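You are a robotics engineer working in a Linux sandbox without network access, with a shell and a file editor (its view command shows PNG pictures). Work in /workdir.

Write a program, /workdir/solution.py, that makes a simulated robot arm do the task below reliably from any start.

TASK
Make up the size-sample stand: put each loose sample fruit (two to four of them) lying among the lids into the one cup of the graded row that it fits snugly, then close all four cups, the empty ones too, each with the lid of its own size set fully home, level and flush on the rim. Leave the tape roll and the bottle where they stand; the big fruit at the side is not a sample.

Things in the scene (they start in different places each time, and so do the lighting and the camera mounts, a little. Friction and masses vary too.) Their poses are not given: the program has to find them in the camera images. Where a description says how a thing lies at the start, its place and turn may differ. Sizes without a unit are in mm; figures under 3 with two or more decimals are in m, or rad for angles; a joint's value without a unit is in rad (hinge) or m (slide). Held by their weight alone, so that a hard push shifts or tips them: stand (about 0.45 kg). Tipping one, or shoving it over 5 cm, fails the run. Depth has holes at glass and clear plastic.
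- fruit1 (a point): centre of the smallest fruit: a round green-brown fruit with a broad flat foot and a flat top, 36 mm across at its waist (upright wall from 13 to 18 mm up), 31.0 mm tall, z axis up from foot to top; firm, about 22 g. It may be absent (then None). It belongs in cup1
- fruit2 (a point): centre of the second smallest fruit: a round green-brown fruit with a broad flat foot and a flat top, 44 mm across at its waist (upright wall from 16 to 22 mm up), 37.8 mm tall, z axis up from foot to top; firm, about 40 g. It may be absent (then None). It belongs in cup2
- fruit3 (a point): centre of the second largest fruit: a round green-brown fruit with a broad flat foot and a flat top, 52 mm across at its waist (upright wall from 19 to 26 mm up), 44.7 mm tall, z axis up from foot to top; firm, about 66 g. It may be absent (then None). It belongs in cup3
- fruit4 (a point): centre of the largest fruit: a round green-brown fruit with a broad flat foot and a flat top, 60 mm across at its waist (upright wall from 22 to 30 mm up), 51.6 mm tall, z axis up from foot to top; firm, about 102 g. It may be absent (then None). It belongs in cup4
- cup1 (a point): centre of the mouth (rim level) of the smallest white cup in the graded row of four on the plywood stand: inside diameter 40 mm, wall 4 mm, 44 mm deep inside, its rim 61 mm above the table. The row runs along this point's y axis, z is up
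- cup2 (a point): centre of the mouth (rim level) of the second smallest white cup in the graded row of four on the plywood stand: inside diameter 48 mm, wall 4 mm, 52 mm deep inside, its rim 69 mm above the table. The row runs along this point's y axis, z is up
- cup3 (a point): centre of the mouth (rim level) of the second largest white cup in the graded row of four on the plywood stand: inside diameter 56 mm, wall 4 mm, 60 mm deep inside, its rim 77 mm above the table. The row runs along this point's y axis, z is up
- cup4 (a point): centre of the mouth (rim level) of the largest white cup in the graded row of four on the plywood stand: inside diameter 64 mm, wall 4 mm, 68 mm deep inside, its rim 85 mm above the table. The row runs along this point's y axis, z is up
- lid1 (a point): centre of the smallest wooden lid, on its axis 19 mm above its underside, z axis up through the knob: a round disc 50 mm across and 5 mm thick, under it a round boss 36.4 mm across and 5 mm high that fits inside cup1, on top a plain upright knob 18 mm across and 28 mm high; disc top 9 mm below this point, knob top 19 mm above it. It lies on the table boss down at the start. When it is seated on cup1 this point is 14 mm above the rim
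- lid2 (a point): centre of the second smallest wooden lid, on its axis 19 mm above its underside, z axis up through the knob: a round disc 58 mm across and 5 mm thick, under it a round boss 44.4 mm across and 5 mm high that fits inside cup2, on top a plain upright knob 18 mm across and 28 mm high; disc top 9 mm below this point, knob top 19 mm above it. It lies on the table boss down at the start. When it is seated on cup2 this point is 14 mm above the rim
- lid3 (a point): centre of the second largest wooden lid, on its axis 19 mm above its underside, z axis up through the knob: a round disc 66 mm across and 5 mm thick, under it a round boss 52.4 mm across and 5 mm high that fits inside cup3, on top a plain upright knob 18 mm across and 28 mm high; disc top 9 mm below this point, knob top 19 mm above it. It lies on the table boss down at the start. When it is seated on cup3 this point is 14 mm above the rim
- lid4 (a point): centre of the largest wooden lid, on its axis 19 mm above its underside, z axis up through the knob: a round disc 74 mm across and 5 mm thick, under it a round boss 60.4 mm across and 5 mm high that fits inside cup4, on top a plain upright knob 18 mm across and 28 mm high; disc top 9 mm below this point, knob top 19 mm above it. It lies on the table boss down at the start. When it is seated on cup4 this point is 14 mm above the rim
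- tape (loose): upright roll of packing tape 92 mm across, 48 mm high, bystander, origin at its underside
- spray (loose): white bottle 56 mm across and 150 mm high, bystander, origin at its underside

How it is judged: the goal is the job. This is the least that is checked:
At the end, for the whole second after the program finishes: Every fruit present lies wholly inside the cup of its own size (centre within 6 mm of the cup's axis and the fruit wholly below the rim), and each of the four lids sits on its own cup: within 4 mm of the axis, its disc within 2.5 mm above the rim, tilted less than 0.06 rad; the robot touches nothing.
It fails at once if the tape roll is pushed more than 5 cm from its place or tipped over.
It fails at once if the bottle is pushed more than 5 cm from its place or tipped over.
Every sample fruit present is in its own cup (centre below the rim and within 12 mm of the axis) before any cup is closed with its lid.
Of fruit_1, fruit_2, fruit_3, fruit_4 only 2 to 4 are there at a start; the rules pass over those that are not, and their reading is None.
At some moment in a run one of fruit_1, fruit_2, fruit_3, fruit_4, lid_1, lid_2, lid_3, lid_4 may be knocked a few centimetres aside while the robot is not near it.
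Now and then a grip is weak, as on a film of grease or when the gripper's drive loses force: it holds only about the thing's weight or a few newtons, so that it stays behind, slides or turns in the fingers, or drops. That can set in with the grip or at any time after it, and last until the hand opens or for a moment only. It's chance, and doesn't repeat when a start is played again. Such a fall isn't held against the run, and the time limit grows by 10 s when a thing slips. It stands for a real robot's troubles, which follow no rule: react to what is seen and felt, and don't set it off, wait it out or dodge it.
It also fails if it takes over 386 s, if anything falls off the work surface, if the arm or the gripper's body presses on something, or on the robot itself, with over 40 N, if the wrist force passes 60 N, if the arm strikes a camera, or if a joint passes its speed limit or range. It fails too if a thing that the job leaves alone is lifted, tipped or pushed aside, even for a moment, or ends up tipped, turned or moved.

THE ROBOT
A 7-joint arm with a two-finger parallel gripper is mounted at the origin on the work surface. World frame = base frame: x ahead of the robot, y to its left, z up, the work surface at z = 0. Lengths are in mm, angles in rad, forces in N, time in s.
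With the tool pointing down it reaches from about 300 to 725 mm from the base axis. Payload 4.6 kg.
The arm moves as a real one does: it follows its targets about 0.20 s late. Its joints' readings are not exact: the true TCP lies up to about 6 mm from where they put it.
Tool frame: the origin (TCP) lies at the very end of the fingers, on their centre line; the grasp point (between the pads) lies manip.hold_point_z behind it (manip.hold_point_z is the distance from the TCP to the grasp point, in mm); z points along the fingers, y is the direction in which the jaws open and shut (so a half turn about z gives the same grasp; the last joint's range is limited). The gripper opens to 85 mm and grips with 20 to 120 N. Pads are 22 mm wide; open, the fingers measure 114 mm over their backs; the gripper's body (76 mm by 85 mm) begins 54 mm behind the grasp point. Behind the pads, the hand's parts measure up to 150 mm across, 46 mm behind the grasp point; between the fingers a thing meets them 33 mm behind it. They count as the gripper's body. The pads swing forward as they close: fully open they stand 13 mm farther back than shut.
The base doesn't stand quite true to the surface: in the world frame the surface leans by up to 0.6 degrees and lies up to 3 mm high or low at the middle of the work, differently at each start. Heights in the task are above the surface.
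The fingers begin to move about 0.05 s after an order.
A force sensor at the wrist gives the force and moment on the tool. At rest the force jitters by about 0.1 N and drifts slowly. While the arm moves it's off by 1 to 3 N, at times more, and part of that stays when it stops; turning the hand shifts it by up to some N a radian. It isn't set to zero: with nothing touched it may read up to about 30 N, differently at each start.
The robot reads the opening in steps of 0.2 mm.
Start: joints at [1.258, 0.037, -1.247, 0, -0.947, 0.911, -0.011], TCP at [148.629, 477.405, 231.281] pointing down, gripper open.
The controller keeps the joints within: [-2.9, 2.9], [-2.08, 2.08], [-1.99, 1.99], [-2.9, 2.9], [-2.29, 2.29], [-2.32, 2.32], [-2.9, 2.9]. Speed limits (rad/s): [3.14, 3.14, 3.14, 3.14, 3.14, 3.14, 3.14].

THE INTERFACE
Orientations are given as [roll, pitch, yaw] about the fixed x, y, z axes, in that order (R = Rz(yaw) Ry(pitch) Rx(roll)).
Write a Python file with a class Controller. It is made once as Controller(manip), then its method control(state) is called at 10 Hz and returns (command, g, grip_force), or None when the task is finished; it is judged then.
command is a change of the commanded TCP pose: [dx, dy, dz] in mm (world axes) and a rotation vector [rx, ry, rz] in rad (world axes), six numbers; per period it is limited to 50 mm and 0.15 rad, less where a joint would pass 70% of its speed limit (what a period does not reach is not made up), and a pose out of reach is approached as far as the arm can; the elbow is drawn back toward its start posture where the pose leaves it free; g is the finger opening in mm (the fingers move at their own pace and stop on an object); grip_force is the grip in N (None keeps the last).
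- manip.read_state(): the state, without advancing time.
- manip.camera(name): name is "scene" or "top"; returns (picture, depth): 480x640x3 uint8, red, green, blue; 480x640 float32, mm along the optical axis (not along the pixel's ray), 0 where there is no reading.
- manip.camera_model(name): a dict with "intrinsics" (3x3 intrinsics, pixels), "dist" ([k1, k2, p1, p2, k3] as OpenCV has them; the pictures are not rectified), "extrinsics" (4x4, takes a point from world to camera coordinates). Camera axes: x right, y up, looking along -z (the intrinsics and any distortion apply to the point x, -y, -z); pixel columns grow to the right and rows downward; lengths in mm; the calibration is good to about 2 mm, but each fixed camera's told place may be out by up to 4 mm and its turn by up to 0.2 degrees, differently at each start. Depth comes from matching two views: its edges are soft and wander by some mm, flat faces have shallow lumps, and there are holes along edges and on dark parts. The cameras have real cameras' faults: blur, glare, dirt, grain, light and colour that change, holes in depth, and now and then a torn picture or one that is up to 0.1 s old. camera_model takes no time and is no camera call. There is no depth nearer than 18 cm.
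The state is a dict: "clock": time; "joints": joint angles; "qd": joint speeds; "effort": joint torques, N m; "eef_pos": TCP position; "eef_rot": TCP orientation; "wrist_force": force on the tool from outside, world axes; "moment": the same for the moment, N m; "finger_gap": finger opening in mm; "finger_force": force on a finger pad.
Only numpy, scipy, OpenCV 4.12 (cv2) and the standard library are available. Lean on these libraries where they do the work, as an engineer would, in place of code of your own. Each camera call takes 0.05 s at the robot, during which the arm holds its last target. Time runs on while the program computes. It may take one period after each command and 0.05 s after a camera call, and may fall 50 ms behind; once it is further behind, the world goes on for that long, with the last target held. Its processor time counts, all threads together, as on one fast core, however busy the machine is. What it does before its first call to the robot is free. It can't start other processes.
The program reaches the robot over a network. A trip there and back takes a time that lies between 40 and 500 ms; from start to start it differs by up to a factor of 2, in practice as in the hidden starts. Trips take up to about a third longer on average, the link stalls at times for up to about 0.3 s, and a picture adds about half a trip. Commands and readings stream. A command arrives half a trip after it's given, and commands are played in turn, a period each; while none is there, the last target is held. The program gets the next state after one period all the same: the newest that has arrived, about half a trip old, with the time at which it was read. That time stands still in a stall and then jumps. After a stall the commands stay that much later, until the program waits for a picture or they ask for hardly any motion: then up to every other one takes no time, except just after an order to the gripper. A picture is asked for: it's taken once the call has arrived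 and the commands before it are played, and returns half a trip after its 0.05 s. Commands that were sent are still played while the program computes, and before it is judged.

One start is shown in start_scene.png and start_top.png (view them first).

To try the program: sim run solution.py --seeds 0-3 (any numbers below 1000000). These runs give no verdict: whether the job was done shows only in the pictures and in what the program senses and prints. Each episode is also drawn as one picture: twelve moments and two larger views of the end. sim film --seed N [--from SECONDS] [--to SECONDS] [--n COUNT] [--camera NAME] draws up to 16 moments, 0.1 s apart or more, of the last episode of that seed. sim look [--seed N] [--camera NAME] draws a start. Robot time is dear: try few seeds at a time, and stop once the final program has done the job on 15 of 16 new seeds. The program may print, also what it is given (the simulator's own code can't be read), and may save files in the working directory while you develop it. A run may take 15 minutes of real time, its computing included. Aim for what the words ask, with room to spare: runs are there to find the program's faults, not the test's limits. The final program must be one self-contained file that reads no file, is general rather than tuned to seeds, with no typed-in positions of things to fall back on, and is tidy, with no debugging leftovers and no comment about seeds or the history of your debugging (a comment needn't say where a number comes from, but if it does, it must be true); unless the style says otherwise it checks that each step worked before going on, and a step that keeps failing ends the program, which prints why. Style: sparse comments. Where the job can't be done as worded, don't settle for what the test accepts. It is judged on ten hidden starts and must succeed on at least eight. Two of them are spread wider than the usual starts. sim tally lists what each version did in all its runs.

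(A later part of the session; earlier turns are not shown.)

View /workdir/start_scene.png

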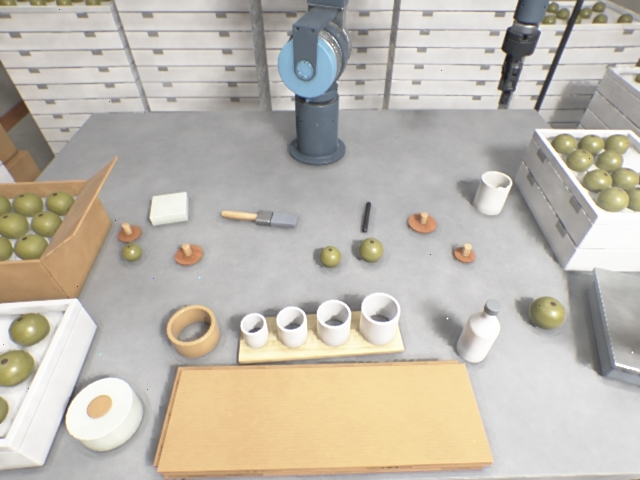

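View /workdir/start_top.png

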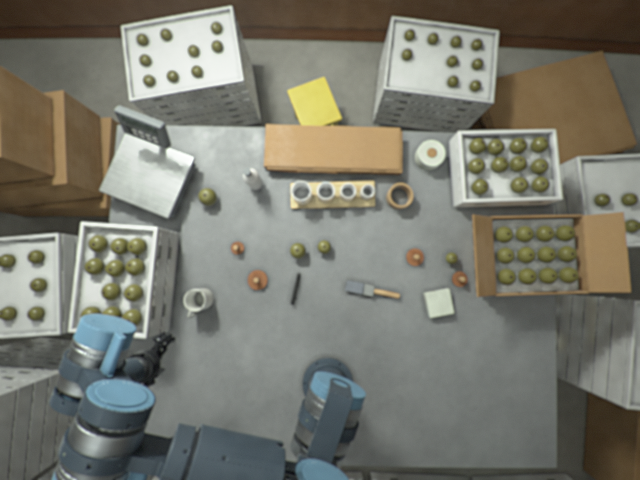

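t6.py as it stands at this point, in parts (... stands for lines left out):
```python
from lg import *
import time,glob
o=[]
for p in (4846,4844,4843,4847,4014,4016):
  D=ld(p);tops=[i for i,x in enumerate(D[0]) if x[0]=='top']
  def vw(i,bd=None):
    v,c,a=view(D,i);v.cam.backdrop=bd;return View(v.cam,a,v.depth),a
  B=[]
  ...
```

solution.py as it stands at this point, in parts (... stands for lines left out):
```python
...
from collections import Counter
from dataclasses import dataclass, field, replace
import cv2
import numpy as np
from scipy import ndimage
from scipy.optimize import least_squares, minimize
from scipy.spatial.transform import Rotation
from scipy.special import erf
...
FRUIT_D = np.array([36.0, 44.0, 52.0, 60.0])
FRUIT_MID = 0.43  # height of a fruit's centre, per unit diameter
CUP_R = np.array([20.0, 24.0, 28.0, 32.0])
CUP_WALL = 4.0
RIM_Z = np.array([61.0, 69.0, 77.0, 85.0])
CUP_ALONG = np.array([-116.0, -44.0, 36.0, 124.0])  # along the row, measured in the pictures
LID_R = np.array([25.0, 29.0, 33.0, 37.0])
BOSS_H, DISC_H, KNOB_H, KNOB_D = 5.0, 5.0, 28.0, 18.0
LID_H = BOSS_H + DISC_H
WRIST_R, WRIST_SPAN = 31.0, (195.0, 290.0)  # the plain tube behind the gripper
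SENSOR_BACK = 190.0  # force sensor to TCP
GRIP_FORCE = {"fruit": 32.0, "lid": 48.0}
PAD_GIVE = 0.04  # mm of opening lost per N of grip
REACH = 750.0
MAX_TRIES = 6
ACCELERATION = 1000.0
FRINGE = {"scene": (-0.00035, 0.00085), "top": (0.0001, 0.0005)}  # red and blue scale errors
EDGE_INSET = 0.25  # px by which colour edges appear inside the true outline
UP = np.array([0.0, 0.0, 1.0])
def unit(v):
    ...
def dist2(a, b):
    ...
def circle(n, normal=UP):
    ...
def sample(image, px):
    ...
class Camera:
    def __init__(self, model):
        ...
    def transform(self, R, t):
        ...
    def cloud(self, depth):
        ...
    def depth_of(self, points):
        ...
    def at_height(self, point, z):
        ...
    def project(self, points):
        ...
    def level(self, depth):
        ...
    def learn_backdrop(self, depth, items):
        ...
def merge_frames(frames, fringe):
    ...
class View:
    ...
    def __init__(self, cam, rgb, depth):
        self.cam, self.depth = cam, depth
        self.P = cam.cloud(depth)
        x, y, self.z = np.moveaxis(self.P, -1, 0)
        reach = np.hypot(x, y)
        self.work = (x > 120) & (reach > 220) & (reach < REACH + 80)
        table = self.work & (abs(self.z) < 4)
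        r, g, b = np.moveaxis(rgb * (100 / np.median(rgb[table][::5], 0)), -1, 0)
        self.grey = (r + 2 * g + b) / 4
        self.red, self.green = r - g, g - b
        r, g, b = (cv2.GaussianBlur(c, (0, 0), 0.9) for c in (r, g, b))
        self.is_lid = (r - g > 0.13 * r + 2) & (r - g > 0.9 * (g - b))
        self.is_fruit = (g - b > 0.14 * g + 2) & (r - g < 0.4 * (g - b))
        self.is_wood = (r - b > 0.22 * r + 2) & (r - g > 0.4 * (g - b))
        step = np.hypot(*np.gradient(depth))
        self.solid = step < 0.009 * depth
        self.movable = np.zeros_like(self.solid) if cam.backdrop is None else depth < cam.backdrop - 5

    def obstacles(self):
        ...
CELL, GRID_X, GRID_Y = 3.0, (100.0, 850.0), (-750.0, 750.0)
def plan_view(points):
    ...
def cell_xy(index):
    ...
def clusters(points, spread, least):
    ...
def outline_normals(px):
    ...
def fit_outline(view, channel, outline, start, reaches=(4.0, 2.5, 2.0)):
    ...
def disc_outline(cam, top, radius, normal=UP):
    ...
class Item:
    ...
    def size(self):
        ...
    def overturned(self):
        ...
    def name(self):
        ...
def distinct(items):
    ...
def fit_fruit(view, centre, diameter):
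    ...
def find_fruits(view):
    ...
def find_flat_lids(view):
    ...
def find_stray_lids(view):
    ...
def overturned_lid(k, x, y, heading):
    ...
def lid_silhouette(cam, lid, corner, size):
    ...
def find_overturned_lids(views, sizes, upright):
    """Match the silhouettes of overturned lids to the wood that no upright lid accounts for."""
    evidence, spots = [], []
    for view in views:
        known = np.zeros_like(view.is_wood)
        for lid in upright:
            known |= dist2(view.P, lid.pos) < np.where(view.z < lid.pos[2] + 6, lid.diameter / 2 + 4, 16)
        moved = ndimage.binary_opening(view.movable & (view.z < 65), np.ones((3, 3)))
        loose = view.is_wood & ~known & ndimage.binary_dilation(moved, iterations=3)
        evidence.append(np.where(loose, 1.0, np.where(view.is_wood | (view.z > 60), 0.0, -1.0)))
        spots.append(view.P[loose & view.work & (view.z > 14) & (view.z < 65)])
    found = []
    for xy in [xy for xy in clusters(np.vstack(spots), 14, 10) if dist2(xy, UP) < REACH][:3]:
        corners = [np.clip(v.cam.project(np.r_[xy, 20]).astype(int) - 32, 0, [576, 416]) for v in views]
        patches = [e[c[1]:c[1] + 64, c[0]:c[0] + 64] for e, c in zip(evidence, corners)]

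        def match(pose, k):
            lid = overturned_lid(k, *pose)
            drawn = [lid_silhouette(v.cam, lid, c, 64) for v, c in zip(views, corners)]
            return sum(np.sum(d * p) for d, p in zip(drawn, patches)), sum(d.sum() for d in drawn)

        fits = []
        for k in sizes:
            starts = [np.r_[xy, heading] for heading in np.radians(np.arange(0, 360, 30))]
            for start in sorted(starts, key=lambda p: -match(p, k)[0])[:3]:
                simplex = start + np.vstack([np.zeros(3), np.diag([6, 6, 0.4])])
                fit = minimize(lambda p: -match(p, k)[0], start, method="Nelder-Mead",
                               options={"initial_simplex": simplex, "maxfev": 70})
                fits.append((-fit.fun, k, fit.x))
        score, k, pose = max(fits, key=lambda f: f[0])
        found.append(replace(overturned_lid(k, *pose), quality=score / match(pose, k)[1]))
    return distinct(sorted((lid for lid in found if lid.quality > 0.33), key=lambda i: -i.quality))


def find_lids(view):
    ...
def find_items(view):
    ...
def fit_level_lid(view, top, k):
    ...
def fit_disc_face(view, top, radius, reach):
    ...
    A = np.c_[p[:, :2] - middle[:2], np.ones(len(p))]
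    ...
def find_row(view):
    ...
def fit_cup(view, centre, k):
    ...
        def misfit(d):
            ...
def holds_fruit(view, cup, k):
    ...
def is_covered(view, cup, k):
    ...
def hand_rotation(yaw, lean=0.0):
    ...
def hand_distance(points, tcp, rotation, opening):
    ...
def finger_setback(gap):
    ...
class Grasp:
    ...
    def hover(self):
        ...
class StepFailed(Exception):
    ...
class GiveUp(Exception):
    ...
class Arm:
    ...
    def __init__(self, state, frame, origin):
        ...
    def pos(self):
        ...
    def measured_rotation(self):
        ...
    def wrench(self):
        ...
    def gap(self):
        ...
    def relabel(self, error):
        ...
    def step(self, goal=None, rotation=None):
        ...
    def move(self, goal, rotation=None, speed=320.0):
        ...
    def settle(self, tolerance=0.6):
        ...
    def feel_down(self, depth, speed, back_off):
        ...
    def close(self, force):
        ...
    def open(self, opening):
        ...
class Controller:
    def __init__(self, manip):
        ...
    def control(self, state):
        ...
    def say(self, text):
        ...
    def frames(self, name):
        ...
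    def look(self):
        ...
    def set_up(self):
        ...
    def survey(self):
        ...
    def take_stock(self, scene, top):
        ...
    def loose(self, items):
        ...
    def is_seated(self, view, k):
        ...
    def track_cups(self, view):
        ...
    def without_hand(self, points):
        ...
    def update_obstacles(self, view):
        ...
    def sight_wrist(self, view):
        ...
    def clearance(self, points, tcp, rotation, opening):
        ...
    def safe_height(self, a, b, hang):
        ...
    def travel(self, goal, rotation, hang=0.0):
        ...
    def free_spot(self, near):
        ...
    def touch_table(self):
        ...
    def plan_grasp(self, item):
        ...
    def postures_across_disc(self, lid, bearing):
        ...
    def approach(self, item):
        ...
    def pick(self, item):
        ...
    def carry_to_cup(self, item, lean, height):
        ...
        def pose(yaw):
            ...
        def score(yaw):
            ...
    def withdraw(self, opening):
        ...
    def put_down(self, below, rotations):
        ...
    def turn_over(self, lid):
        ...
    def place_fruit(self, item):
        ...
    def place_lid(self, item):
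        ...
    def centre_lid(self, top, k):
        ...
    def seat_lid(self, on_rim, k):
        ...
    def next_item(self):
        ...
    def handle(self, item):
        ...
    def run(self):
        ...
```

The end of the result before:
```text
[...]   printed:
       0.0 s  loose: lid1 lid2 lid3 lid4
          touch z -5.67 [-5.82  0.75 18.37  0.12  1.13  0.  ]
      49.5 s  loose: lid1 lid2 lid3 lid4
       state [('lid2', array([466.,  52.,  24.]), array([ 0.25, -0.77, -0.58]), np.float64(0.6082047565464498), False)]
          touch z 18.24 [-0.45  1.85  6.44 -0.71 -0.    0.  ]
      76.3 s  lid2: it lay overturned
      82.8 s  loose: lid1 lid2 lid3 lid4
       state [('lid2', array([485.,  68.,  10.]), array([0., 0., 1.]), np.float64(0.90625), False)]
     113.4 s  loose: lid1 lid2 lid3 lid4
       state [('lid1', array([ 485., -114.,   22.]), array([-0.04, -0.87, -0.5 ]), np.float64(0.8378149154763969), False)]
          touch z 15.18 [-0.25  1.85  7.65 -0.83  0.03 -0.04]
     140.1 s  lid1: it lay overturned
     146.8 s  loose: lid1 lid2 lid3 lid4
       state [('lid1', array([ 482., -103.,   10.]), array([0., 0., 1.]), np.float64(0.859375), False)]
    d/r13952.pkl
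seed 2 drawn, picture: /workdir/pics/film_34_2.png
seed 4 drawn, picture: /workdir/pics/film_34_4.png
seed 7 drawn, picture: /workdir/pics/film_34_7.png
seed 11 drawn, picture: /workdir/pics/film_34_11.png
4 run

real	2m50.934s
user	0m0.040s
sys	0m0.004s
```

```bash
cd /workdir; sed -i 's/for p in (4846,.*/for p in (13949,4843):/' t6.py; sed -i 's/^import time,glob/import time,glob,solution\n_d=solution.distinct\ndef dd(x):\n    return _d(x)/' t6.py; cat >> t6.py <<'E'
def z(v,a):
    c=v.cam.project(np.array([490,180,20.])).astype(int);sl=np.s_[c[1]-30:c[1]+30,c[0]-40:c[0]+40]
    m=np.dstack([v.movable,v.is_lid,v.is_wood]).astype('u1')*255
    return np.hstack([cv2.resize(x[sl],None,fx=7,fy=7,interpolation=0) for x in (a[...,::-1].astype('u1'),m)])
cv2.imwrite('m.png',np.vstack([z(s,a),z(t,b)]))
E
python3 t6.py | sed 's/np.float64//g'
```

View /workdir/m.png

```text
13949 5 [('lid4', (1.0), (1.0)), ('lid3', (0.89), (1.0)), ('lid1', (0.86), (1.0))] | [('lid2', array([ 461., -127.,   24.]), (0.41))] 0.4
13949 8 [('lid4', (1.0), (1.0)), ('lid3', (0.91), (1.0)), ('lid2', (0.88), (1.0)), ('lid1', (0.88), (1.0))] | [] 0.1
13949 11 [('lid4', (1.0), (1.0)), ('lid3', (0.91), (1.0)), ('lid2', (0.88), (1.0))] | [] 0.4
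13949 14 [('lid4', (1.0), (1.0)), ('lid3', (0.91), (1.0)), ('lid2', (0.88), (1.0))] | [] 0.4
4843 5 [('lid4', (1.0), (1.0)), ('lid3', (0.89), (1.0)), ('lid1', (0.86), (1.0))] | [('lid2', array([ 465., -130.,   24.]), (0.45))] 0.4
4843 8 [('lid4', (1.0), (1.0)), ('lid3', (0.89), (1.0))] | [('lid1', array([ 463., -132.,   22.]), (0.7))] 0.7
4843 11 [('lid4', (1.0), (1.0)), ('lid3', (0.91), (1.0))] | [('lid1', array([ 463., -133.,   22.]), (0.7))] 0.7
```

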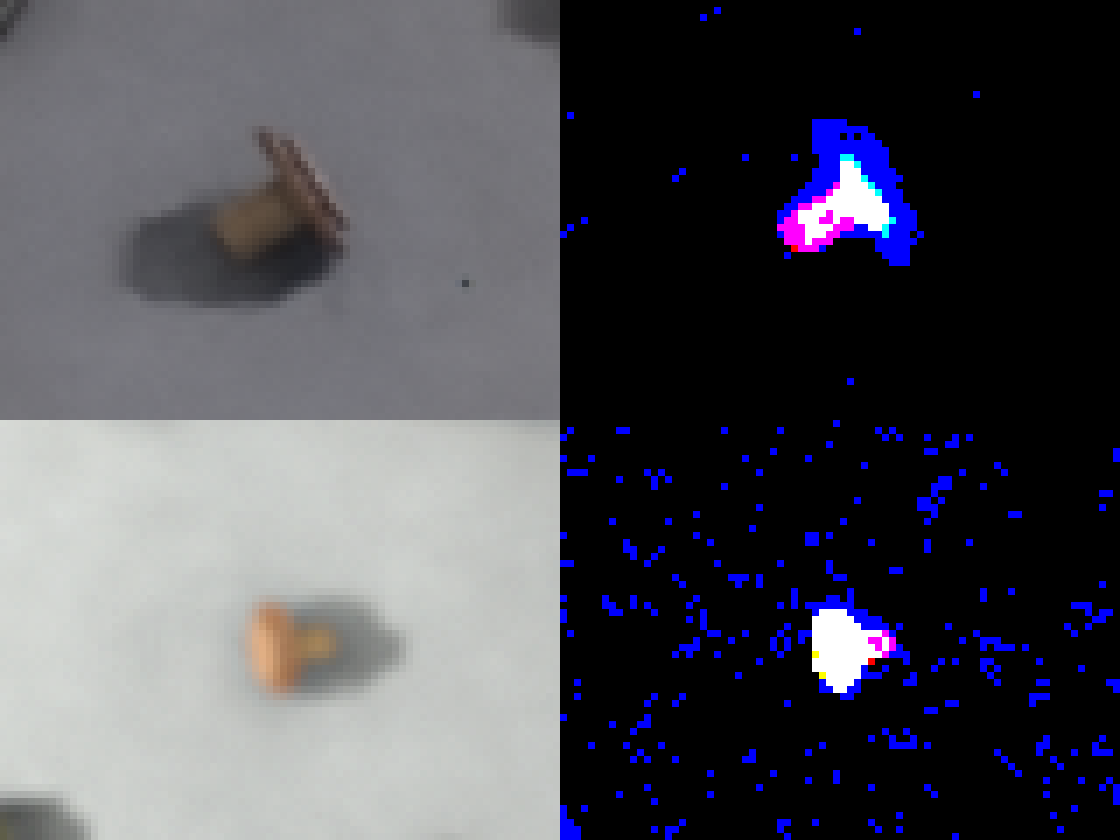

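```bash
cd /workdir; python3 - <<'E'
exec(open('ed.py').read())
R("(r - b > 0.22 * r + 2)","(r - b > 0.17 * r + 2)")
R("        evidence.append(np.where(loose, 1.0, np.where(view.is_wood | (view.z > 60), 0.0, -1.0)))\n",
"""        unclear = view.is_wood | (view.z > 60) | (moved & ~view.is_fruit)
        evidence.append(np.where(loose, 1.0, np.where(unclear, 0.0, -1.0)))
""")
save()
E
sed -i 's/for p in (13949,4843)/for p in (13949,4843,4846,4844,4847,4014,4016)/' t6.py; python3 t6.py | sed 's/np.float64//g' | cut -d'|' -f2; cat solution.py
```

```bash
cd /workdir; sed -n '430,700p' solution.py
```

```text
 [('lid2', array([ 459., -129.,   24.]), (0.77))] 0.4
 [] 0.1
 [('lid1', array([484., 184.,  22.]), (0.71))] 0.4
 [('lid1', array([485., 184.,  22.]), (0.72))] 0.4
 [('lid2', array([ 463., -132.,   24.]), (0.75))] 0.4
 [('lid2', array([ 463., -132.,   24.]), (0.77)), ('lid1', array([484., 185.,  22.]), (0.71))] 0.7
 [('lid2', array([ 462., -132.,   24.]), (0.77)), ('lid1', array([484., 185.,  22.]), (0.69))] 0.7
 [('lid3', array([ 414., -109.,   25.]), (0.97))] 0.4
 [('lid3', array([ 420., -109.,   25.]), (0.97))] 0.3
 [('lid3', array([ 427., -111.,   25.]), (0.97))] 0.5
 [] 0.1
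 [('lid2', array([ 385., -198.,   24.]), (0.9))] 0.4
 [('lid2', array([514.,  44.,  24.]), (0.86))] 0.4
 [] 0.5
 [('lid3', array([ 494., -119.,   25.]), (0.95))] 0.8
 [('lid2', array([477.,  72.,  24.]), (0.79))] 0.5
 [('lid2', array([477.,  71.,  24.]), (0.74))] 0.5
 [('lid2', array([ 448., -113.,   24.]), (0.93))] 0.5
 [('lid4', array([535., 222.,  26.]), (0.86))] 0.5
"""Size-sample stand: put each fruit into its cup, then close every cup with its lid.

Positions are in a table frame (surface at z = 0) measured by the scene camera. The arm is
tied to it by touching the table and by sighting its own wrist. Sizes are indexed 0 to 3.
"""
from collections import Counter
from dataclasses import dataclass, field, replace

import cv2
import numpy as np
from scipy import ndimage
from scipy.optimize import least_squares, minimize
from scipy.spatial.transform import Rotation
from scipy.special import erf

cv2.setNumThreads(1)

FRUIT_D = np.array([36.0, 44.0, 52.0, 60.0])
FRUIT_MID = 0.43  # height of a fruit's centre, per unit diameter
CUP_R = np.array([20.0, 24.0, 28.0, 32.0])
CUP_WALL = 4.0
RIM_Z = np.array([61.0, 69.0, 77.0, 85.0])
CUP_ALONG = np.array([-116.0, -44.0, 36.0, 124.0])  # along the row, measured in the pictures
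LID_R = np.array([25.0, 29.0, 33.0, 37.0])
BOSS_H, DISC_H, KNOB_H, KNOB_D = 5.0, 5.0, 28.0, 18.0
LID_H = BOSS_H + DISC_H
WRIST_R, WRIST_SPAN = 31.0, (195.0, 290.0)  # the plain tube behind the gripper
SENSOR_BACK = 190.0  # force sensor to TCP
GRIP_FORCE = {"fruit": 32.0, "lid": 48.0}
PAD_GIVE = 0.04  # mm of opening lost per N of grip
REACH = 750.0
MAX_TRIES = 6
ACCELERATION = 1000.0
FRINGE = {"scene": (-0.00035, 0.00085), "top": (0.0001, 0.0005)}  # red and blue scale errors
EDGE_INSET = 0.25  # px by which colour edges appear inside the true outline
UP = np.array([0.0, 0.0, 1.0])


def unit(v):
    return v / np.linalg.norm(v, axis=-1, keepdims=True)


def dist2(a, b):
    return np.linalg.norm(np.asarray(a)[..., :2] - np.asarray(b)[..., :2], axis=-1)


def circle(n, normal=UP):
    """n unit vectors around `normal`."""
    u = unit(np.cross(normal, [0.0, 1.0, 0.0] if abs(normal[1]) < 0.9 else UP))
    a = np.linspace(0, 2 * np.pi, n, endpoint=False)[:, None]
    return np.cos(a) * u + np.sin(a) * np.cross(normal, u)


def sample(image, px):
    return ndimage.map_coordinates(image, [px[..., 1], px[..., 0]], order=1, mode="nearest")


class Camera:
    def __init__(self, model):
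        self.K, self.dist = np.array(model["intrinsics"]), np.array(model["dist"])
        pose = np.linalg.inv(model["extrinsics"])
        self.R, self.eye = pose[:3, :3] * [1, -1, -1], pose[:3, 3]
        grid = np.stack(np.meshgrid(np.arange(640.0), np.arange(480.0)), -1)
        flat = cv2.undistortPoints(grid.reshape(-1, 1, 2), self.K, self.dist)
        self.local_rays = np.dstack([flat.reshape(480, 640, 2), np.ones((480, 640))])
        self.transform(np.eye(3), np.zeros(3))
        self.backdrop = None

    def transform(self, R, t):
        self.R, self.eye = R @ self.R, R @ self.eye + t
        self.rays = (self.local_rays @ self.R.T).astype(np.float32)

    def cloud(self, depth):
        return self.rays * depth[..., None] + self.eye.astype(np.float32)

    def depth_of(self, points):
        return (points - self.eye) @ self.R[:, 2]

    def at_height(self, point, z):
        return self.eye + (point - self.eye) * (z - self.eye[2]) / (point[2] - self.eye[2])

    def project(self, points):
        local = (np.reshape(points, (-1, 3)) - self.eye) @ self.R
        px = cv2.projectPoints(local, np.zeros(3), np.zeros(3), self.K, self.dist)[0]
        return px.reshape(np.shape(points)[:-1] + (2,))

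    def level(self, depth):
        """Move this camera's frame onto the table plane; returns the plane's frame in the old one."""
        p = self.cloud(depth)[::3, ::3].reshape(-1, 3).astype(float)
        p = p[(abs(p[:, 0] - 490) < 240) & (abs(p[:, 1]) < 420) & (abs(p[:, 2]) < 30)]
        A = np.c_[p[:, :2], np.ones(len(p))]
        c = np.array([0, 0, np.median(p[:, 2])])
        for band in (8, 5, 4, 3, 3):
            near = abs(A @ c - p[:, 2]) < band
            c = np.linalg.lstsq(A[near], p[near, 2], rcond=None)[0]
        R, t = Rotation.from_rotvec([c[1], -c[0], 0]).as_matrix(), c[2] * UP
        self.transform(R.T, -R.T @ t)
        return R, t

    def learn_backdrop(self, depth, items):
        """Remember the depth of all that stays put, with bare table in place of the items."""
        points = self.cloud(depth)
        cleared = np.any([dist2(points, i.pos) < i.diameter / 2 + 8 for i in items] + [np.isnan(depth)], 0)
        self.backdrop = np.where(cleared, -self.eye[2] / self.rays[..., 2], depth)


def merge_frames(frames, fringe):
    """Per-pixel middle value of a few frames, which drops tears and fills depth holes."""
    rgb = np.array([f[0] for f in frames], np.float32)
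    gain = rgb[:, ::8, ::8].mean((1, 2), keepdims=True)
    rgb *= gain.mean(0) / gain
    rgb = (rgb.sum(0) - rgb.min(0) - rgb.max(0)) / (len(rgb) - 2) if len(rgb) > 2 else rgb.mean(0)
    for channel, f in zip((0, 2), fringe):
        rgb[..., channel] = cv2.warpAffine(rgb[..., channel], cv2.getRotationMatrix2D((320, 240), 0, 1 + f),
                                           (640, 480), flags=cv2.INTER_CUBIC)
    depth = np.array([f[1] for f in frames], np.float32)
    depth[depth <= 0] = np.nan
    count = np.isfinite(depth).sum(0, keepdims=True)
    depth.sort(0)
    middle = [np.take_along_axis(depth, np.maximum(i, 0), 0)[0] for i in ((count - 1) // 2, count // 2)]
    return rgb, (middle[0] + middle[1]) / 2


class View:
    """One look through a camera: points in the table frame and white-balanced colour."""

    def __init__(self, cam, rgb, depth):
        self.cam, self.depth = cam, depth
        self.P = cam.cloud(depth)
        x, y, self.z = np.moveaxis(self.P, -1, 0)
        reach = np.hypot(x, y)
        self.work = (x > 120) & (reach > 220) & (reach < REACH + 80)
        table = self.work & (abs(self.z) < 4)
        r, g, b = np.moveaxis(rgb * (100 / np.median(rgb[table][::5], 0)), -1, 0)
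        self.grey = (r + 2 * g + b) / 4
        self.red, self.green = r - g, g - b
        r, g, b = (cv2.GaussianBlur(c, (0, 0), 0.9) for c in (r, g, b))
        self.is_lid = (r - g > 0.13 * r + 2) & (r - g > 0.9 * (g - b))
        self.is_fruit = (g - b > 0.14 * g + 2) & (r - g < 0.4 * (g - b))
        self.is_wood = (r - b > 0.17 * r + 2) & (r - g > 0.4 * (g - b))
        step = np.hypot(*np.gradient(depth))
        self.solid = step < 0.009 * depth
        self.movable = np.zeros_like(self.solid) if cam.backdrop is None else depth < cam.backdrop - 5

    def obstacles(self):
        return self.P[self.solid & (self.z > 7) & (self.z < 330) & (self.P[..., 0] > 120)
                      & (self.P[..., 0] < 900) & (abs(self.P[..., 1]) < 700)]


CELL, GRID_X, GRID_Y = 3.0, (100.0, 850.0), (-750.0, 750.0)


def plan_view(points):
    """Point counts on a grid over the table."""
    bins = [np.arange(lo, hi + 1, CELL) for lo, hi in (GRID_X, GRID_Y)]
    return np.histogram2d(points[:, 0], points[:, 1], bins)[0].astype(np.float32)


def cell_xy(index):
    return (np.asarray(index) + 0.5) * CELL + [GRID_X[0], GRID_Y[0]]


def clusters(points, spread, least):
    """Centres of the dense spots among points, the densest first."""
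    density = cv2.GaussianBlur(plan_view(points), (0, 0), spread / CELL) * 2 * np.pi * (spread / CELL) ** 2
    peaks = np.argwhere((density == cv2.dilate(density, np.ones((9, 9)))) & (density > least))
    return cell_xy(peaks[np.argsort(-density[tuple(peaks.T)])][:20])


def outline_normals(px):
    normal = unit((np.roll(px, -1, 0) - np.roll(px, 1, 0))[:, ::-1] * [1, -1])
    return normal * np.sign(np.sum(normal * (px - px.mean(0))))


def fit_outline(view, channel, outline, start, reaches=(4.0, 2.5, 2.0)):
    """Fit outline(params) to where `channel` falls off. Returns params and the share of it seen."""
    params, share = np.array(start, float), 0.0
    image = cv2.GaussianBlur(channel, (0, 0), 0.6)
    for reach in reaches:
        points = outline(params)
        px = view.cam.project(points)
        normal = outline_normals(px)
        t = np.arange(-reach - 1.5, reach + 1.6, 0.25)
        profile = sample(image, px[:, None] + t[:, None] * normal[:, None])
        fall, t = profile[:, :-4] - profile[:, 4:], t[2:-2]
        peak = t[np.argmax(np.where(abs(t) <= reach, fall, -np.inf), 1)]
        weight = np.maximum(fall, 0) * (abs(t - peak[:, None]) < 1.6) + 1e-9
        shift = weight @ t / weight.sum(1) + EDGE_INSET
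        strength = fall.max(1)
        clear = ~(sample(view.depth, px + 1.5 * normal) < view.cam.depth_of(points) - 22)
        good = clear & (strength > max(2.0, 0.3 * np.percentile(strength, 80))) & (abs(peak) < reach)
        if good.sum() < 8:
            return params, 0.0
        J = np.stack([np.sum((view.cam.project(outline(params + 0.1 * e)) - px) * normal, 1) / 0.1
                      for e in np.eye(len(params))], 1)
        fit = least_squares(lambda d: np.r_[J[good] @ d - shift[good], 0.02 * d], np.zeros(len(params)),
                            loss="cauchy", f_scale=0.4)
        params = params + fit.x
        share = np.mean(good & (abs(J @ fit.x - shift) < 0.7))
    return params, share


def disc_outline(cam, top, radius, normal=UP):
    """Silhouette of a lid's disc whose upper face is centred on `top`."""
    ring = circle(64, normal)
    facing = np.clip(0.5 + 2 * ring @ unit(cam.eye - top), 0, 1)[:, None]
    return top + radius * ring - 0.7 * DISC_H * facing * normal


@dataclass
class Item:
    kind: str
    pos: np.ndarray  # fruit: its centre; lid: centre of the disc's upper face
    diameter: float
    quality: float
    normal: np.ndarray = field(default_factory=lambda: UP)
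    from_top: bool = False

    @property
    def size(self):
        return int(np.argmin(abs((FRUIT_D if self.kind == "fruit" else 2 * LID_R) - self.diameter)))

    @property
    def overturned(self):
        return self.normal[2] < 0.3

    @property
    def name(self):
        return f"{self.kind}{self.size + 1}"


def distinct(items):
    kept = []
    for item in items:
        if all(dist2(item.pos, k.pos) > 27 or k.kind != item.kind for k in kept):
            kept.append(item)
    return kept


def fit_fruit(view, centre, diameter):
    """The outline gives the line of sight and the size; depth gives the range."""
    cam = view.cam
    sight = unit(cam.eye - centre)
    ring = circle(48, sight)
    across = ring[[0, 12]]
    distance = np.linalg.norm(cam.eye - centre)
    dark_edge = 0.45 * distance / cam.K[0, 0]
    p, share = fit_outline(view, view.green, lambda p: centre + p[:2] @ across + (0.49 * p[2] - dark_edge) * ring,
                           [0, 0, diameter])
    centre = centre + p[:2] @ across
    face = centre + 0.15 * p[2] * ring
    ranges = sample(view.depth, cam.project(face)) / cam.depth_of(face) * distance
    if np.isfinite(ranges).sum() < 6:
        return Item("fruit", centre, p[2], 0.0)
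    scale = (np.nanmedian(ranges) + 0.44 * p[2]) / distance
    return Item("fruit", cam.eye + scale * (centre - cam.eye), scale * p[2], share)


def find_fruits(view):
    """Sample fruits. One that may be a fixture has to stand on the table and be of a sample's size."""
    mask = view.is_fruit & (view.z > 16) & (view.z < 85) & view.work
    cloud, movable = view.P[mask], view.movable[mask]
    found = []
    for xy in clusters(cloud, 9, 5):
        by_height = (np.percentile(cloud[dist2(cloud, xy) < 24, 2], 92) + 1) / (2 * FRUIT_MID)
        diameter = np.clip(by_height, 34, 72)
        near = dist2(cloud, xy) < 0.6 * diameter
        middle = cloud[near].mean(0)
        fruit = fit_fruit(view, middle + 0.33 * diameter * unit(middle - view.cam.eye), diameter)
        fruit = fit_fruit(view, fruit.pos, np.clip(fruit.diameter, 30, 80))
        lift = fruit.pos[2] - FRUIT_MID * fruit.diameter
        standing = abs(lift) < 6 and abs(by_height - fruit.diameter) < 8 and by_height < 64
        plausible = lift > -6 if movable[near].mean() > 0.7 else standing
        if plausible and fruit.quality > 0.4 and 29 < fruit.diameter < 64.5 and dist2(fruit.pos, UP) < REACH:
            if lift < 3:
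                fruit.pos = view.cam.at_height(fruit.pos, FRUIT_MID * fruit.diameter)
            found.append(fruit)
    return distinct(sorted(found, key=lambda i: -i.quality))


def find_flat_lids(view):
    brown = view.P[view.work & view.is_lid & (view.z < 60)]
    cloud = brown[abs(brown[:, 2] - LID_H) < 7]
    tall = view.P[view.work & (view.z > 19) & (view.z < 48)]
    for xy in clusters(cloud, 16, 12):
        near = cloud[dist2(cloud, xy) < 42]
        xy, radius = near[:, :2].mean(0), np.clip(np.percentile(dist2(near, near.mean(0)), 90), 25, 37)
        (x, y, r), share = fit_outline(
            view, view.red, lambda p: disc_outline(view.cam, np.r_[p[:2], LID_H], p[2]), np.r_[xy, radius])
        disc = brown[(dist2(brown, [x, y]) < r) & (dist2(brown, [x, y]) > 14), 2]
        level = np.sum(abs(disc - LID_H) < 6) > 0.6 * len(disc)
        if share > 0.35 and 21 < r < 41 and level and np.sum(dist2(tall, [x, y]) < 12) >= 4:
            yield Item("lid", np.array([x, y, LID_H]), 2 * r, share)


def find_stray_lids(view):
    """Lids that lie knob up, but tilted or on top of something."""
    mask = view.work & view.movable & (view.z < 130)
    cloud, anything = view.P[mask & view.is_lid], view.P[mask & view.solid]
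    for xy in clusters(cloud, 16, 12):
        near = cloud[dist2(cloud, xy) < 40]
        face = fit_disc_face(view, np.median(near, 0), LID_R[-1], 35)
        if face is None:
            continue
        middle, normal = face
        near = near[abs((near - middle) @ normal) < 7]
        if len(near) < 25 or (normal[2] > np.cos(0.15) and middle[2] < LID_H + 4):
            continue
        middle = near.mean(0) - (near.mean(0) - middle) @ normal * normal
        radius = np.clip(np.percentile(np.linalg.norm(near - middle, axis=1), 90), 25, 37)
        across = circle(4, normal)[:2]
        p, share = fit_outline(
            view, view.red, lambda p: disc_outline(view.cam, middle + p[:2] @ across, p[2], normal), [0, 0, radius])
        if share > 0.35 and 21 < p[2] < 41:
            middle = middle + p[:2] @ across
            if np.sum(np.linalg.norm(anything - middle - 22 * normal, axis=1) < 14) >= 3:
< truncated lines 336-792 >
...       view = yield from self.look()
        self.sight_wrist(view)
        self.update_obstacles(view)
        spot = self.free_spot(spot)
        yield from self.travel(spot + 13 * UP, arm.rotation)
        yield from arm.settle()
        touch = yield from arm.feel_down(30, 2.2, 3.0)
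        if touch is None:
            raise GiveUp("the table is not where the cameras show it")
        arm.relabel(-touch[0][2] * UP)

    # Picking

    def plan_grasp(self, item):
        """The grasp with the most room, upright and square to the camera where possible."""
        rel, tilt = self.obstacles - item.pos, Rotation.identity()
        bearing = np.arctan2(item.pos[1], item.pos[0])
        postures = [(yaw, lean, 14 * lean + 1.2 * abs(yaw)) for lean in np.radians([0, 8, 15, 22, 29])
                    for yaw in np.radians(np.arange(-135, 136, 15)) if abs(yaw - bearing) < 2.3]
        if item.kind == "fruit":
            width, point, overlap = FRUIT_D[item.size], item.pos, 3.5 + 0.07 * item.diameter
            own = np.linalg.norm(rel, axis=1) < width / 2 + 8
        else:
            height = rel @ item.normal
            radial = np.linalg.norm(rel - height[:, None] * item.normal, axis=1)
            own = ((radial < item.diameter / 2 + 7) & (abs(height + 2) < 14)) | ((radial < 24) & (abs(height) < 40))
            if item.overturned:
                width, point, overlap = item.diameter, item.pos - DISC_H / 2 * item.normal, 6.0
                postures = self.postures_across_disc(item, bearing)
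            else:
                width, point, overlap = KNOB_D, item.pos + 17 * item.normal, 10.0
                tilt = Rotation.align_vectors(item.normal, UP)[0]
        others = self.obstacles[~own & (dist2(rel, UP) < 260)]
        best, best_score = None, -np.inf
        for yaw, lean, cost in sorted(postures, key=lambda p: p[2]):
            rotation = tilt * hand_rotation(yaw, lean)
            tcp = point + rotation.apply(UP) * (overlap + finger_setback(width))
            for spare in 22.0, 12.0:
                if 16 - cost + 0.35 * spare > best_score:
                    opening = min(width + spare, 85.0)
                    room = self.clearance(others, tcp, rotation, opening)
                    score = min(room, 16) - cost + 0.35 * spare
                    if score > best_score and room > -2:
                        best, best_score = Grasp(tcp, rotation, opening, lean, width), score
        if best is None:
            raise StepFailed("there is no room for the fingers")
        return best

    def postures_across_disc(self, lid, bearing):
        """Jaws on an overturned disc's level diameter, the wrist leaning as far as it can to the knob's side."""
        heading = np.arctan2(lid.normal[1], lid.normal[0])
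        turns = np.round((heading - bearing) / np.pi)
        yaw, side = heading - turns * np.pi, 1 if turns % 2 else -1
        postures = []
        for lean in np.radians([35, 25, 15, 5]):
            wrist = lid.pos - 350 * hand_rotation(yaw, side * lean).apply(UP)
            if 330 < dist2(wrist, UP) < 700 or lean < 0.1:
                postures.append((yaw, side * lean, -15 * lean))
        return postures

    def approach(self, item):
        """Hover over the item and look again, since it may have been knocked aside."""
        surveyed, self.surveyed = self.surveyed, False
        for _ in range(3):
            grasp = self.plan_grasp(item)
            self.arm.opening = grasp.opening
            yield from self.travel(grasp.hover, grasp.rotation)
            view = yield from self.look()
            self.sight_wrist(view)
            self.track_cups(view)
            self.update_obstacles(view)
            if item.overturned:
                return item
            seen = self.loose(find_fruits(view) if item.kind == "fruit" else find_lids(view))
            seen = [s for s in seen if s.size == item.size or dist2(s.pos, item.pos) < 12]
            if not seen:
                if not surveyed or np.sum(np.linalg.norm(self.obstacles - item.pos, axis=1) < 32) < 8:
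                    raise StepFailed("it is no longer to be seen")
                return item
            again = min(seen, key=lambda s: dist2(s.pos, item.pos))
            if dist2(again.pos, item.pos) < 12:
                return max(again, item, key=lambda i: i.quality + 0.3 * (i is again))
            self.say(f"{item.name} has moved")
            item = again
        raise StepFailed("it does not stay in one place")

    def pick(self, item):
        """Grasp and lift the item; returns the hand's lean. A fruit's size is checked by the fingers."""
        arm = self.arm
        grasp = self.plan_grasp(item)
        tcp, rotation, arm.opening = grasp.tcp, grasp.rotation, grasp.opening
        if (rotation * arm.rotation.inv()).magnitude() > 0.15:
            yield from self.travel(grasp.hover, rotation)
            yield from arm.settle(2.0)
        yield from arm.move(grasp.hover, rotation)
        yield from arm.move(tcp - 12 * rotation.apply(UP), speed=110)
        yield from arm.move(tcp, speed=40)
        yield from arm.settle(1.0)
        yield from arm.close(GRIP_FORCE[item.kind])
        width = arm.gap + PAD_GIVE * arm.state["finger_force"]
        if item.kind == "fruit":
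            # A fruit on its side is narrower between the fingers than it looks.
            on_side = item.quality > 0.7 and abs(width - 2 * FRUIT_MID * grasp.width) < 3
            item.diameter = grasp.width if on_side else width
            as_expected = abs(item.diameter - FRUIT_D[item.size]) < 3.5 and item.size not in self.filled
        else:
            as_expected = abs(width - grasp.width) < (12 if item.overturned else 3)
        if not as_expected:
            raise StepFailed(f"the fingers closed to {arm.gap:.0f} mm")
        arm.held_gap = arm.gap
        self.in_hand = arm.rotation.inv().apply(item.pos - arm.goal)
        for command in arm.move(arm.goal - 20 * arm.rotation.apply(UP), speed=40):
            yield command
            if arm.state["finger_force"] < 0.5 * arm.grip_force:
                raise StepFailed("the grip is weak")
        self.obstacles = self.obstacles[(dist2(self.obstacles, item.pos) > item.diameter / 2 + 8)
                                        | (self.obstacles[:, 2] > item.pos[2] + 40)]
        return grasp.lean

    def carry_to_cup(self, item, lean, height):
        """Bring item.pos to `height` over its cup, passing over no other cup."""
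        arm, k = self.arm, item.size
        cup = self.cups[k]
        along = unit(self.cups[3] - self.cups[0])[:2]
        along *= np.sign(along[1])
        row_yaw = np.arctan2(-along[0], along[1])
        others = self.obstacles[(dist2(self.obstacles, cup) > CUP_R[k] + 12) & (self.obstacles[:, 2] > cup[2])]

        def pose(yaw):
            rotation = hand_rotation(yaw, lean)
            return cup + height * UP - rotation.apply(self.in_hand), rotation

        def score(yaw):
            tcp, rotation = pose(yaw)
            return min(self.clearance(others, tcp - 18 * UP, rotation, arm.gap + 12), 10) - 6 * abs(yaw - row_yaw)

        tcp, rotation = pose(max(row_yaw + np.radians(np.arange(-60, 61, 15)), key=score))
        hang = 14 + (FRUIT_MID * item.diameter if item.kind == "fruit" else 8)
        if dist2(arm.goal, cup) > 60:
            before = tcp + 100 * np.array([-along[1], along[0], 0])
            before[2] = max(tcp[2], self.safe_height(before, tcp, hang))
            yield from self.travel(before, rotation, hang)
        yield from self.travel(tcp, rotation, hang)
        return cup + height * UP

    def withdraw(self, opening):
        yield from self.arm.open(opening)
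        yield from self.arm.move(self.arm.goal - 40 * self.arm.rotation.apply(UP), speed=120)

    def put_down(self, below, rotations):
        """Set the held thing, which reaches `below` under the TCP, on a free spot of the table."""
        arm = self.arm
        spot = self.free_spot(np.array([480, arm.goal[1]])) + below * UP
        rotation = max(rotations, key=lambda r: min(self.clearance(self.obstacles, spot, r, 85.0), 25)
                       - 3 * (r * arm.rotation.inv()).magnitude())
        yield from self.travel(spot + 10 * UP, rotation, below)
        yield from arm.settle()
        yield from arm.feel_down(20, 3.0, 0.5)
        yield from self.withdraw(arm.gap + 20)

    # The job

    def turn_over(self, lid):
        """Tip an overturned lid past its balance and let it settle on its boss."""
        lean = yield from self.pick(lid)
        rotations = [hand_rotation(yaw, -np.sign(lean) * np.radians(45)) for yaw in (-np.pi / 2, np.pi / 2)]
        yield from self.put_down(LID_R[lid.size] - 8, rotations)

    def place_fruit(self, item):
        arm, seen_size = self.arm, item.size
        lean = yield from self.pick(item)
        k = item.size
        self.samples = self.samples - {seen_size} | {k}
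        expected = yield from self.carry_to_cup(item, lean, FRUIT_MID * FRUIT_D[k] + 16)
        view = yield from self.look()
        fruit = fit_fruit(view, expected, FRUIT_D[k])
        if fruit.quality > 0.25 and dist2(fruit.pos, expected) < 12:
            yield from arm.move(arm.goal + (self.cups[k] - fruit.pos) * [1, 1, 0])
        tips = arm.goal[2] + finger_setback(arm.gap) - 11 * np.sin(lean)
        yield from arm.move(arm.goal - max(0.0, tips - RIM_Z[k] - 12) * UP, speed=40)
        yield from arm.settle()
        tips = arm.goal[2] + finger_setback(arm.gap) - 11 * np.sin(lean)
        arm.held_gap = None
        yield from arm.feel_down(tips - RIM_Z[k] - 3, 5.0, 0.5)
        yield from self.withdraw(arm.gap + 12)
        view = yield from self.look()
        if not holds_fruit(view, self.cups[k], k):
            raise StepFailed("it is not to be seen in its cup")
        self.filled.add(k)

    def place_lid(self, item):
        arm, k = self.arm, item.size
        lean = yield from self.pick(item)
        top = yield from self.carry_to_cup(item, lean, LID_H + 16)
        view = yield from self.look()
        face = fit_disc_face(view, top, LID_R[k], 24)
        if face is not None:
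            if face[1][2] < np.cos(0.3):
                yield from self.put_down(arm.goal[2] - face[0][2] + LID_H + 6, [arm.rotation])
                raise StepFailed("it has turned in the fingers")
            if abs(face[0][2] - top[2]) > 3:
                top[2] = face[0][2]
        seen, share = fit_level_lid(view, top, k)
        on_rim = yield from self.centre_lid(seen if share > 0.3 else top, k)
        yield from self.seat_lid(on_rim, k)
        yield from self.withdraw(KNOB_D + 14)
        view = yield from self.look()
        if not self.is_seated(view, k):
            raise StepFailed("it is not flush on its cup")
        self.closed.add(k)

    def centre_lid(self, top, k):
        """Touch the rim off centre, which fixes the lid's height for the camera, then centre it.

        Returns the TCP height at which the boss meets the rim.
        """
        arm, cup = self.arm, self.cups[k]
        aside = 5.0 * arm.rotation.apply([0, 1, 0])
        yield from arm.move(arm.goal + cup + (LID_H + 5) * UP + aside - top, speed=60)
        yield from arm.settle()
        touch = yield from arm.feel_down(11, 2.5, 1.5)
        if touch is None:
            raise StepFailed("it does not meet the rim firmly")
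        yield from arm.move(arm.goal - aside)
        for _ in range(3):
            view = yield from self.look()
            top, share = fit_level_lid(view, cup + (LID_H + 1.5) * UP, k)
            error = (cup - top) * [1, 1, 0] * (share > 0.3)
            yield from arm.move(arm.goal + error)
            if np.linalg.norm(error) < 3:
                break
        return touch[0][2]

    def seat_lid(self, on_rim, k):
        """Press the lid home: it must come to a stop one boss height below `on_rim`."""
        arm = self.arm
        for _ in range(5):
            yield from arm.settle(0.4)
            touch = yield from arm.feel_down(BOSS_H + 4.5, 2.5, 0.2)
            if touch is None or on_rim - touch[0][2] > BOSS_H + 1.4:
                raise StepFailed("it gives way in the fingers")
            if on_rim - touch[0][2] > BOSS_H - 1.4:
                return
            # The moment about the boss tells on which side it stands on the rim.
            self.say(f"lid{k + 1} stands on the rim; shifting it")
            force, moment = touch[1][:3], 1000 * touch[1][3:]
            boss = arm.rotation.apply(self.in_hand) - LID_H * UP
            moment = moment + np.cross(-SENSOR_BACK * arm.rotation.apply(UP) - boss, force)
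            yield from arm.move(np.r_[arm.goal[:2], on_rim + 1.5])
            yield from arm.move(arm.goal + 1.6 * unit(np.array([moment[1], -moment[0], 0])))
        raise StepFailed("it does not go in")

    def next_item(self):
        """Fruits first; lids only once every fruit is in its cup."""
        kind = "fruit" if self.samples - self.filled or any(i.kind == "fruit" for i in self.items) else "lid"
        return min((i for i in self.items if i.kind == kind), default=None,
                   key=lambda i: (self.failures[i.name], i.size))

    def handle(self, item):
        name = item.name
        self.items = [i for i in self.items if i is not item]
        try:
            item = yield from self.approach(item)
            if not item.overturned:
                yield from (self.place_fruit if item.kind == "fruit" else self.place_lid)(item)
                self.say(f"{item.name} placed")
                return
            yield from self.turn_over(item)
            trouble = "it lay overturned"
        except StepFailed as reason:
            trouble = reason
            yield from self.withdraw(max(self.arm.gap + 12, self.arm.opening, 30))
        self.say(f"{name}: {trouble}")
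        self.failures[name] += 1
        if self.failures[name] >= MAX_TRIES:
            raise GiveUp(f"{name} keeps failing: {trouble}")
        yield from self.survey()

    def run(self):
        self.set_up()
        yield from self.touch_table()
        self.surveyed = False
        while len(self.closed) < 4 or not self.surveyed:
            item = self.next_item()
            unsure = item is None or item.from_top or item.overturned or (item.kind == "lid" and not self.closed)
            if unsure and not self.surveyed:
                yield from self.survey()
            elif item is not None:
                yield from self.handle(item)
            else:
                self.failures["search"] += 1
                if self.failures["search"] >= MAX_TRIES:
                    missing = [f"fruit{k + 1}" for k in self.samples - self.filled]
                    missing = missing or [f"lid{k + 1}" for k in range(4) if k not in self.closed]
                    raise GiveUp(f"cannot find {', '.join(missing)}")
                self.surveyed = False
        self.say("done: every fruit is in its cup and all four cups are closed")
```

```text
        points = centre + (CUP_R[k] + CUP_WALL / 2) * ring
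        px = view.cam.project(points)
        normal = outline_normals(px)
        J = np.stack([np.sum((view.cam.project(points + e) - px) * normal, 1) for e in np.eye(3)[:2]], 1)
        half = CUP_WALL / 2 * np.sum(J * ring[:, :2], 1, keepdims=True)
        profile = sample(view.grey, px[:, None] + t[:, None] * normal[:, None])[..., None]

        def misfit(d):
            u = t - (J @ d[:2])[:, None]
            A = np.stack([np.ones_like(u), erf((u - half) / d[2]), erf((u + half) / d[2])], -1)
            At = A.transpose(0, 2, 1)
            return (A @ np.linalg.solve(At @ A + 1e-6 * np.eye(3), At @ profile) - profile).ravel()

        centre[:2] += least_squares(misfit, [0, 0, 1.1], loss="soft_l1", f_scale=5,
                                    bounds=([-4, -4, 0.5], [4, 4, 3])).x[:2]
    return centre if dist2(centre, rough) < 4.5 else None


def holds_fruit(view, cup, k):
    p = view.P[view.is_fruit & view.solid]
    p = p[(dist2(p, cup) < CUP_R[k] - 5) & (p[:, 2] > 24)]
    return len(p) >= 6 and cup[2] - 26 < np.percentile(p[:, 2], 75) < cup[2] - 5


def is_covered(view, cup, k):
    p = view.P[view.is_lid]
    return np.sum((dist2(p, cup) < CUP_R[k]) & (p[:, 2] > cup[2] - 10)) > 20


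def hand_rotation(yaw, lean=0.0):
    """Tool pointing down, jaws along y at yaw 0; `lean` tips the wrist back about the jaws' axis."""
    return Rotation.from_euler("xyz", [np.pi, -lean, yaw])


def hand_distance(points, tcp, rotation, opening):
    """Distance of points from the space the hand sweeps when it comes in along its axis."""
    local = (points - tcp) @ rotation.as_matrix()
    across, along, back = abs(local[:, 0]), abs(local[:, 1]), -local[:, 2]
    half = opening / 2
    width = np.interp(back, [0, 30, 42, 65], [half + 11, half + 15, half + 34, 64 + 0.13 * opening])
    outside = np.maximum(across - np.interp(back, [28, 40], [11, 20]), along - width)
    fingers = np.maximum(outside, -back)
    palm = np.maximum(np.hypot(across, along) - 43, 73 - back)
    return np.minimum(fingers, palm)


def finger_setback(gap):
    """How far behind the TCP the fingertips stand at this opening."""
    return 57.0 * (0.995 - np.sqrt(1 - ((gap / 2 - 5.6) / 57.0) ** 2))


@dataclass
class Grasp:
    tcp: np.ndarray
    rotation: Rotation
    opening: float
    lean: float
    width: float

    @property
    def hover(self):
        return self.tcp - 75 * self.rotation.apply(UP)


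class StepFailed(Exception):
    pass


class GiveUp(Exception):
    pass


class Arm:
    """Motions in the table frame, as generators that yield one command a period."""

    def __init__(self, state, frame, origin):
        self.state, self.frame, self.origin = state, frame, origin
        self.goal, self.rotation = self.pos, self.measured_rotation
        self.opening, self.grip_force, self.held_gap = 85.0, 40.0, None

    @property
    def pos(self):
        return self.frame.inv().apply(self.state["eef_pos"] - self.origin)

    @property
    def measured_rotation(self):
        return self.frame.inv() * Rotation.from_euler("xyz", self.state["eef_rot"])

    @property
    def wrench(self):
        return np.r_[self.state["wrist_force"], self.state["moment"]]

    @property
    def gap(self):
        return self.state["finger_gap"]

    def relabel(self, error):
        """The TCP has been found to be `error` away from where it was thought to be."""
        self.origin = self.origin - self.frame.apply(error)
        self.goal = self.goal + error

    def step(self, goal=None, rotation=None):
        goal = self.goal if goal is None else np.array(goal, float)
        rotation = self.rotation if rotation is None else rotation
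        turn = (rotation * self.rotation.inv()).as_rotvec()
        command = self.frame.apply([goal - self.goal, turn]).ravel()
        self.goal, self.rotation = goal, rotation
        yield command, self.opening, self.grip_force
        if self.held_gap is not None and self.gap < 0.55 * self.held_gap:
            self.held_gap = None
            raise StepFailed("it slipped out of the fingers")

    def move(self, goal, rotation=None, speed=320.0):
        start, first = self.goal, self.rotation
        last = first if rotation is None else rotation
        angles, turned = first.as_euler("xyz"), last.as_euler("xyz") - first.as_euler("xyz")
        turned[0] = (turned[0] + np.pi) % (2 * np.pi) - np.pi
        length = np.linalg.norm(goal - start)
        if length < 1e-3 and np.linalg.norm(turned) < 1e-4:
            return
        turn_rate = 1.2 - 0.7 * min(max(abs(angles[1]), abs(angles[1] + turned[1])), 0.8)
        time = max(1.5 * length / speed, np.sqrt(6 * length / ACCELERATION), 1.5 * np.linalg.norm(turned) / turn_rate)
        for t in np.linspace(0, 1, int(np.ceil(time * 10)) + 1)[1:]:
            t = t * t * (3 - 2 * t)
            yield from self.step(start + t * (goal - start), Rotation.from_euler("xyz", angles + t * turned))

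    def settle(self, tolerance=0.6):
        """Wait for the arm to arrive, making up once or twice for what it was unable to follow."""
        goal, rotation = self.goal, self.rotation
        rest = self.wrench
        for _ in range(3):
            for _ in range(22):
                yield from self.step()
                askew = (self.measured_rotation * rotation.inv()).magnitude()
                if np.linalg.norm(self.pos - goal) < tolerance and askew < 0.01:
                    return
            if np.linalg.norm(self.wrench[:3] - rest[:3]) > 10:
                raise StepFailed("the hand is blocked")
            self.goal, self.rotation = self.pos, self.measured_rotation
            yield from self.move(goal, rotation, 100)
        raise StepFailed("the arm cannot reach its goal")

    def feel_down(self, depth, speed, back_off):
        """Descend until something is touched. Returns None, or the TCP and the load at the touch."""
        readings = []
        for _ in range(3):
            yield from self.step()
            readings.append(self.wrench)
        rest, floor, idle = np.mean(readings, 0), self.goal[2] - depth, 0
        while (self.wrench - rest)[2] < 2.0:
            idle += self.goal[2] <= floor
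            if idle > 10:
                return None
            yield from self.step(np.r_[self.goal[:2], max(floor, self.goal[2] - speed / 10)])
        touch, load = self.pos, self.wrench - rest
        yield from self.step(np.r_[self.goal[:2], touch[2] + back_off])
        for _ in range(6):
            load = max(load, self.wrench - rest, key=lambda w: w[2])
            yield from self.step()
        return touch, load

    def close(self, force):
        start, self.opening, self.grip_force = self.gap, 0.0, force
        gaps = []
        for _ in range(30):
            yield from self.step()
            gaps.append((self.state["clock"], self.gap))
            if len(gaps) > 2 and self.gap < start - 2 and abs(gaps[-3][1] - self.gap) < 0.5 \
                    and gaps[-1][0] - gaps[-3][0] > 0.15:
                break

    def open(self, opening):
        self.opening, self.held_gap = min(opening, 85.0), None
        for _ in range(20):
            yield from self.step()
            if abs(self.gap - self.opening) < 2:
                break


class Controller:
    def __init__(self, manip):
        self.manip = manip
        self.scene, self.top = Camera(manip.camera_model("scene")), Camera(manip.camera_model("top"))
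        self.arm = self.cups = self.in_hand = None
        self.items, self.obstacles = [], np.zeros((0, 3))
        self.samples, self.filled, self.closed = set(), set(), set()
        self.failures, self.surveyed = Counter(), False
        self.job = self.run()

    def control(self, state):
        self.state = state
        if self.arm:
            self.arm.state = state
        try:
            return next(self.job, None)
        except (GiveUp, StepFailed) as reason:
            print(f"Stopped: {reason}")
            return None

    def say(self, text):
        print(f"{self.state['clock']:6.1f} s  {text}")

    # Looking

    def frames(self, name):
        return merge_frames([self.manip.camera(name) for _ in range(3)], FRINGE[name])

    def look(self):
        yield from self.arm.settle()
        return View(self.scene, *self.frames("scene"))

    def set_up(self):
        scene_frames, top_frames = self.frames("scene"), self.frames("top")
        (tilt, origin), (top_tilt, _) = self.scene.level(scene_frames[1]), self.top.level(top_frames[1])
        frame = Rotation.from_matrix([tilt, top_tilt]).mean()
        self.arm = Arm(self.state, frame, origin + (tilt - frame.as_matrix()) @ [500, 0, 0])
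        self.park = self.arm.pos
        scene, top = View(self.scene, *scene_frames), View(self.top, *top_frames)
        self.cups = find_row(scene)
        if self.cups is None:
            raise GiveUp("the row of cups is not to be seen")
        in_scene, in_top = find_items(scene), [i for i in find_items(top) if i.quality > 0.6]
        shifts = [(a.pos - b.pos) * [1, 1, 0] for a in in_scene for b in in_top
                  if a.name == b.name and dist2(a.pos, b.pos) < 20]
        if shifts:
            self.top.transform(np.eye(3), np.median(shifts, 0))
        for view in scene, top:
            view.cam.learn_backdrop(view.depth, in_scene + in_top)
        self.take_stock(scene, View(self.top, *top_frames))
        self.samples = {i.size for i in self.items if i.kind == "fruit"}

    def survey(self):
        """Park the arm out of both cameras' way and find everything anew."""
        yield from self.travel(self.park, hand_rotation(0.5))
        scene = yield from self.look()
        self.take_stock(scene, View(self.top, *self.frames("top")))

    def take_stock(self, scene, top):
        self.track_cups(scene)
        self.filled = {k for k, cup in enumerate(self.cups)
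                       if holds_fruit(scene, cup, k) or holds_fruit(top, cup, k)
                       or (k in self.filled and is_covered(scene, cup, k))}
        self.closed = {k for k in self.closed if self.is_seated(scene, k)}
        from_top = [replace(i, from_top=True) for i in find_items(top) if i.quality > 0.6]
        items = distinct(sorted(find_items(scene) + from_top, key=lambda i: -i.quality + 0.45 * i.from_top))
        self.items = self.loose(items)
        upright = [i for i in self.items if i.kind == "lid" and i.quality > 0.55]
        unsure = set(range(4)) - self.closed - {i.size for i in upright}
        if unsure:
            self.items = self.loose(distinct(find_overturned_lids((scene, top), unsure, upright) + self.items))
        self.obstacles = self.without_hand(np.vstack([scene.obstacles(), top.obstacles()]))
        self.surveyed = True
        self.say(f"loose: {' '.join(sorted(i.name for i in self.items)) or 'nothing'}")

    def loose(self, items):
        """The items still to be placed, the first of each name only."""
        found = {}
        for item in items:
            if item.kind == "fruit":
                if np.any((dist2(self.cups, item.pos) < CUP_R) & (item.pos[2] < RIM_Z - 8)):
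                    continue
                due = FRUIT_D[list(self.samples - self.filled)]
                if due.size and 4 < abs(due - item.diameter).min() < 8 and item.size in self.filled:
                    item.diameter = due[abs(due - item.diameter).argmin()]
            if item.size not in self.closed | (self.filled if item.kind == "fruit" else set()):
                found.setdefault(item.name, item)
        return list(found.values())

    def is_seated(self, view, k):
        top, share = fit_level_lid(view, self.cups[k] + DISC_H * UP, k)
        return share > 0.4 and dist2(top, self.cups[k]) < 3.2
```

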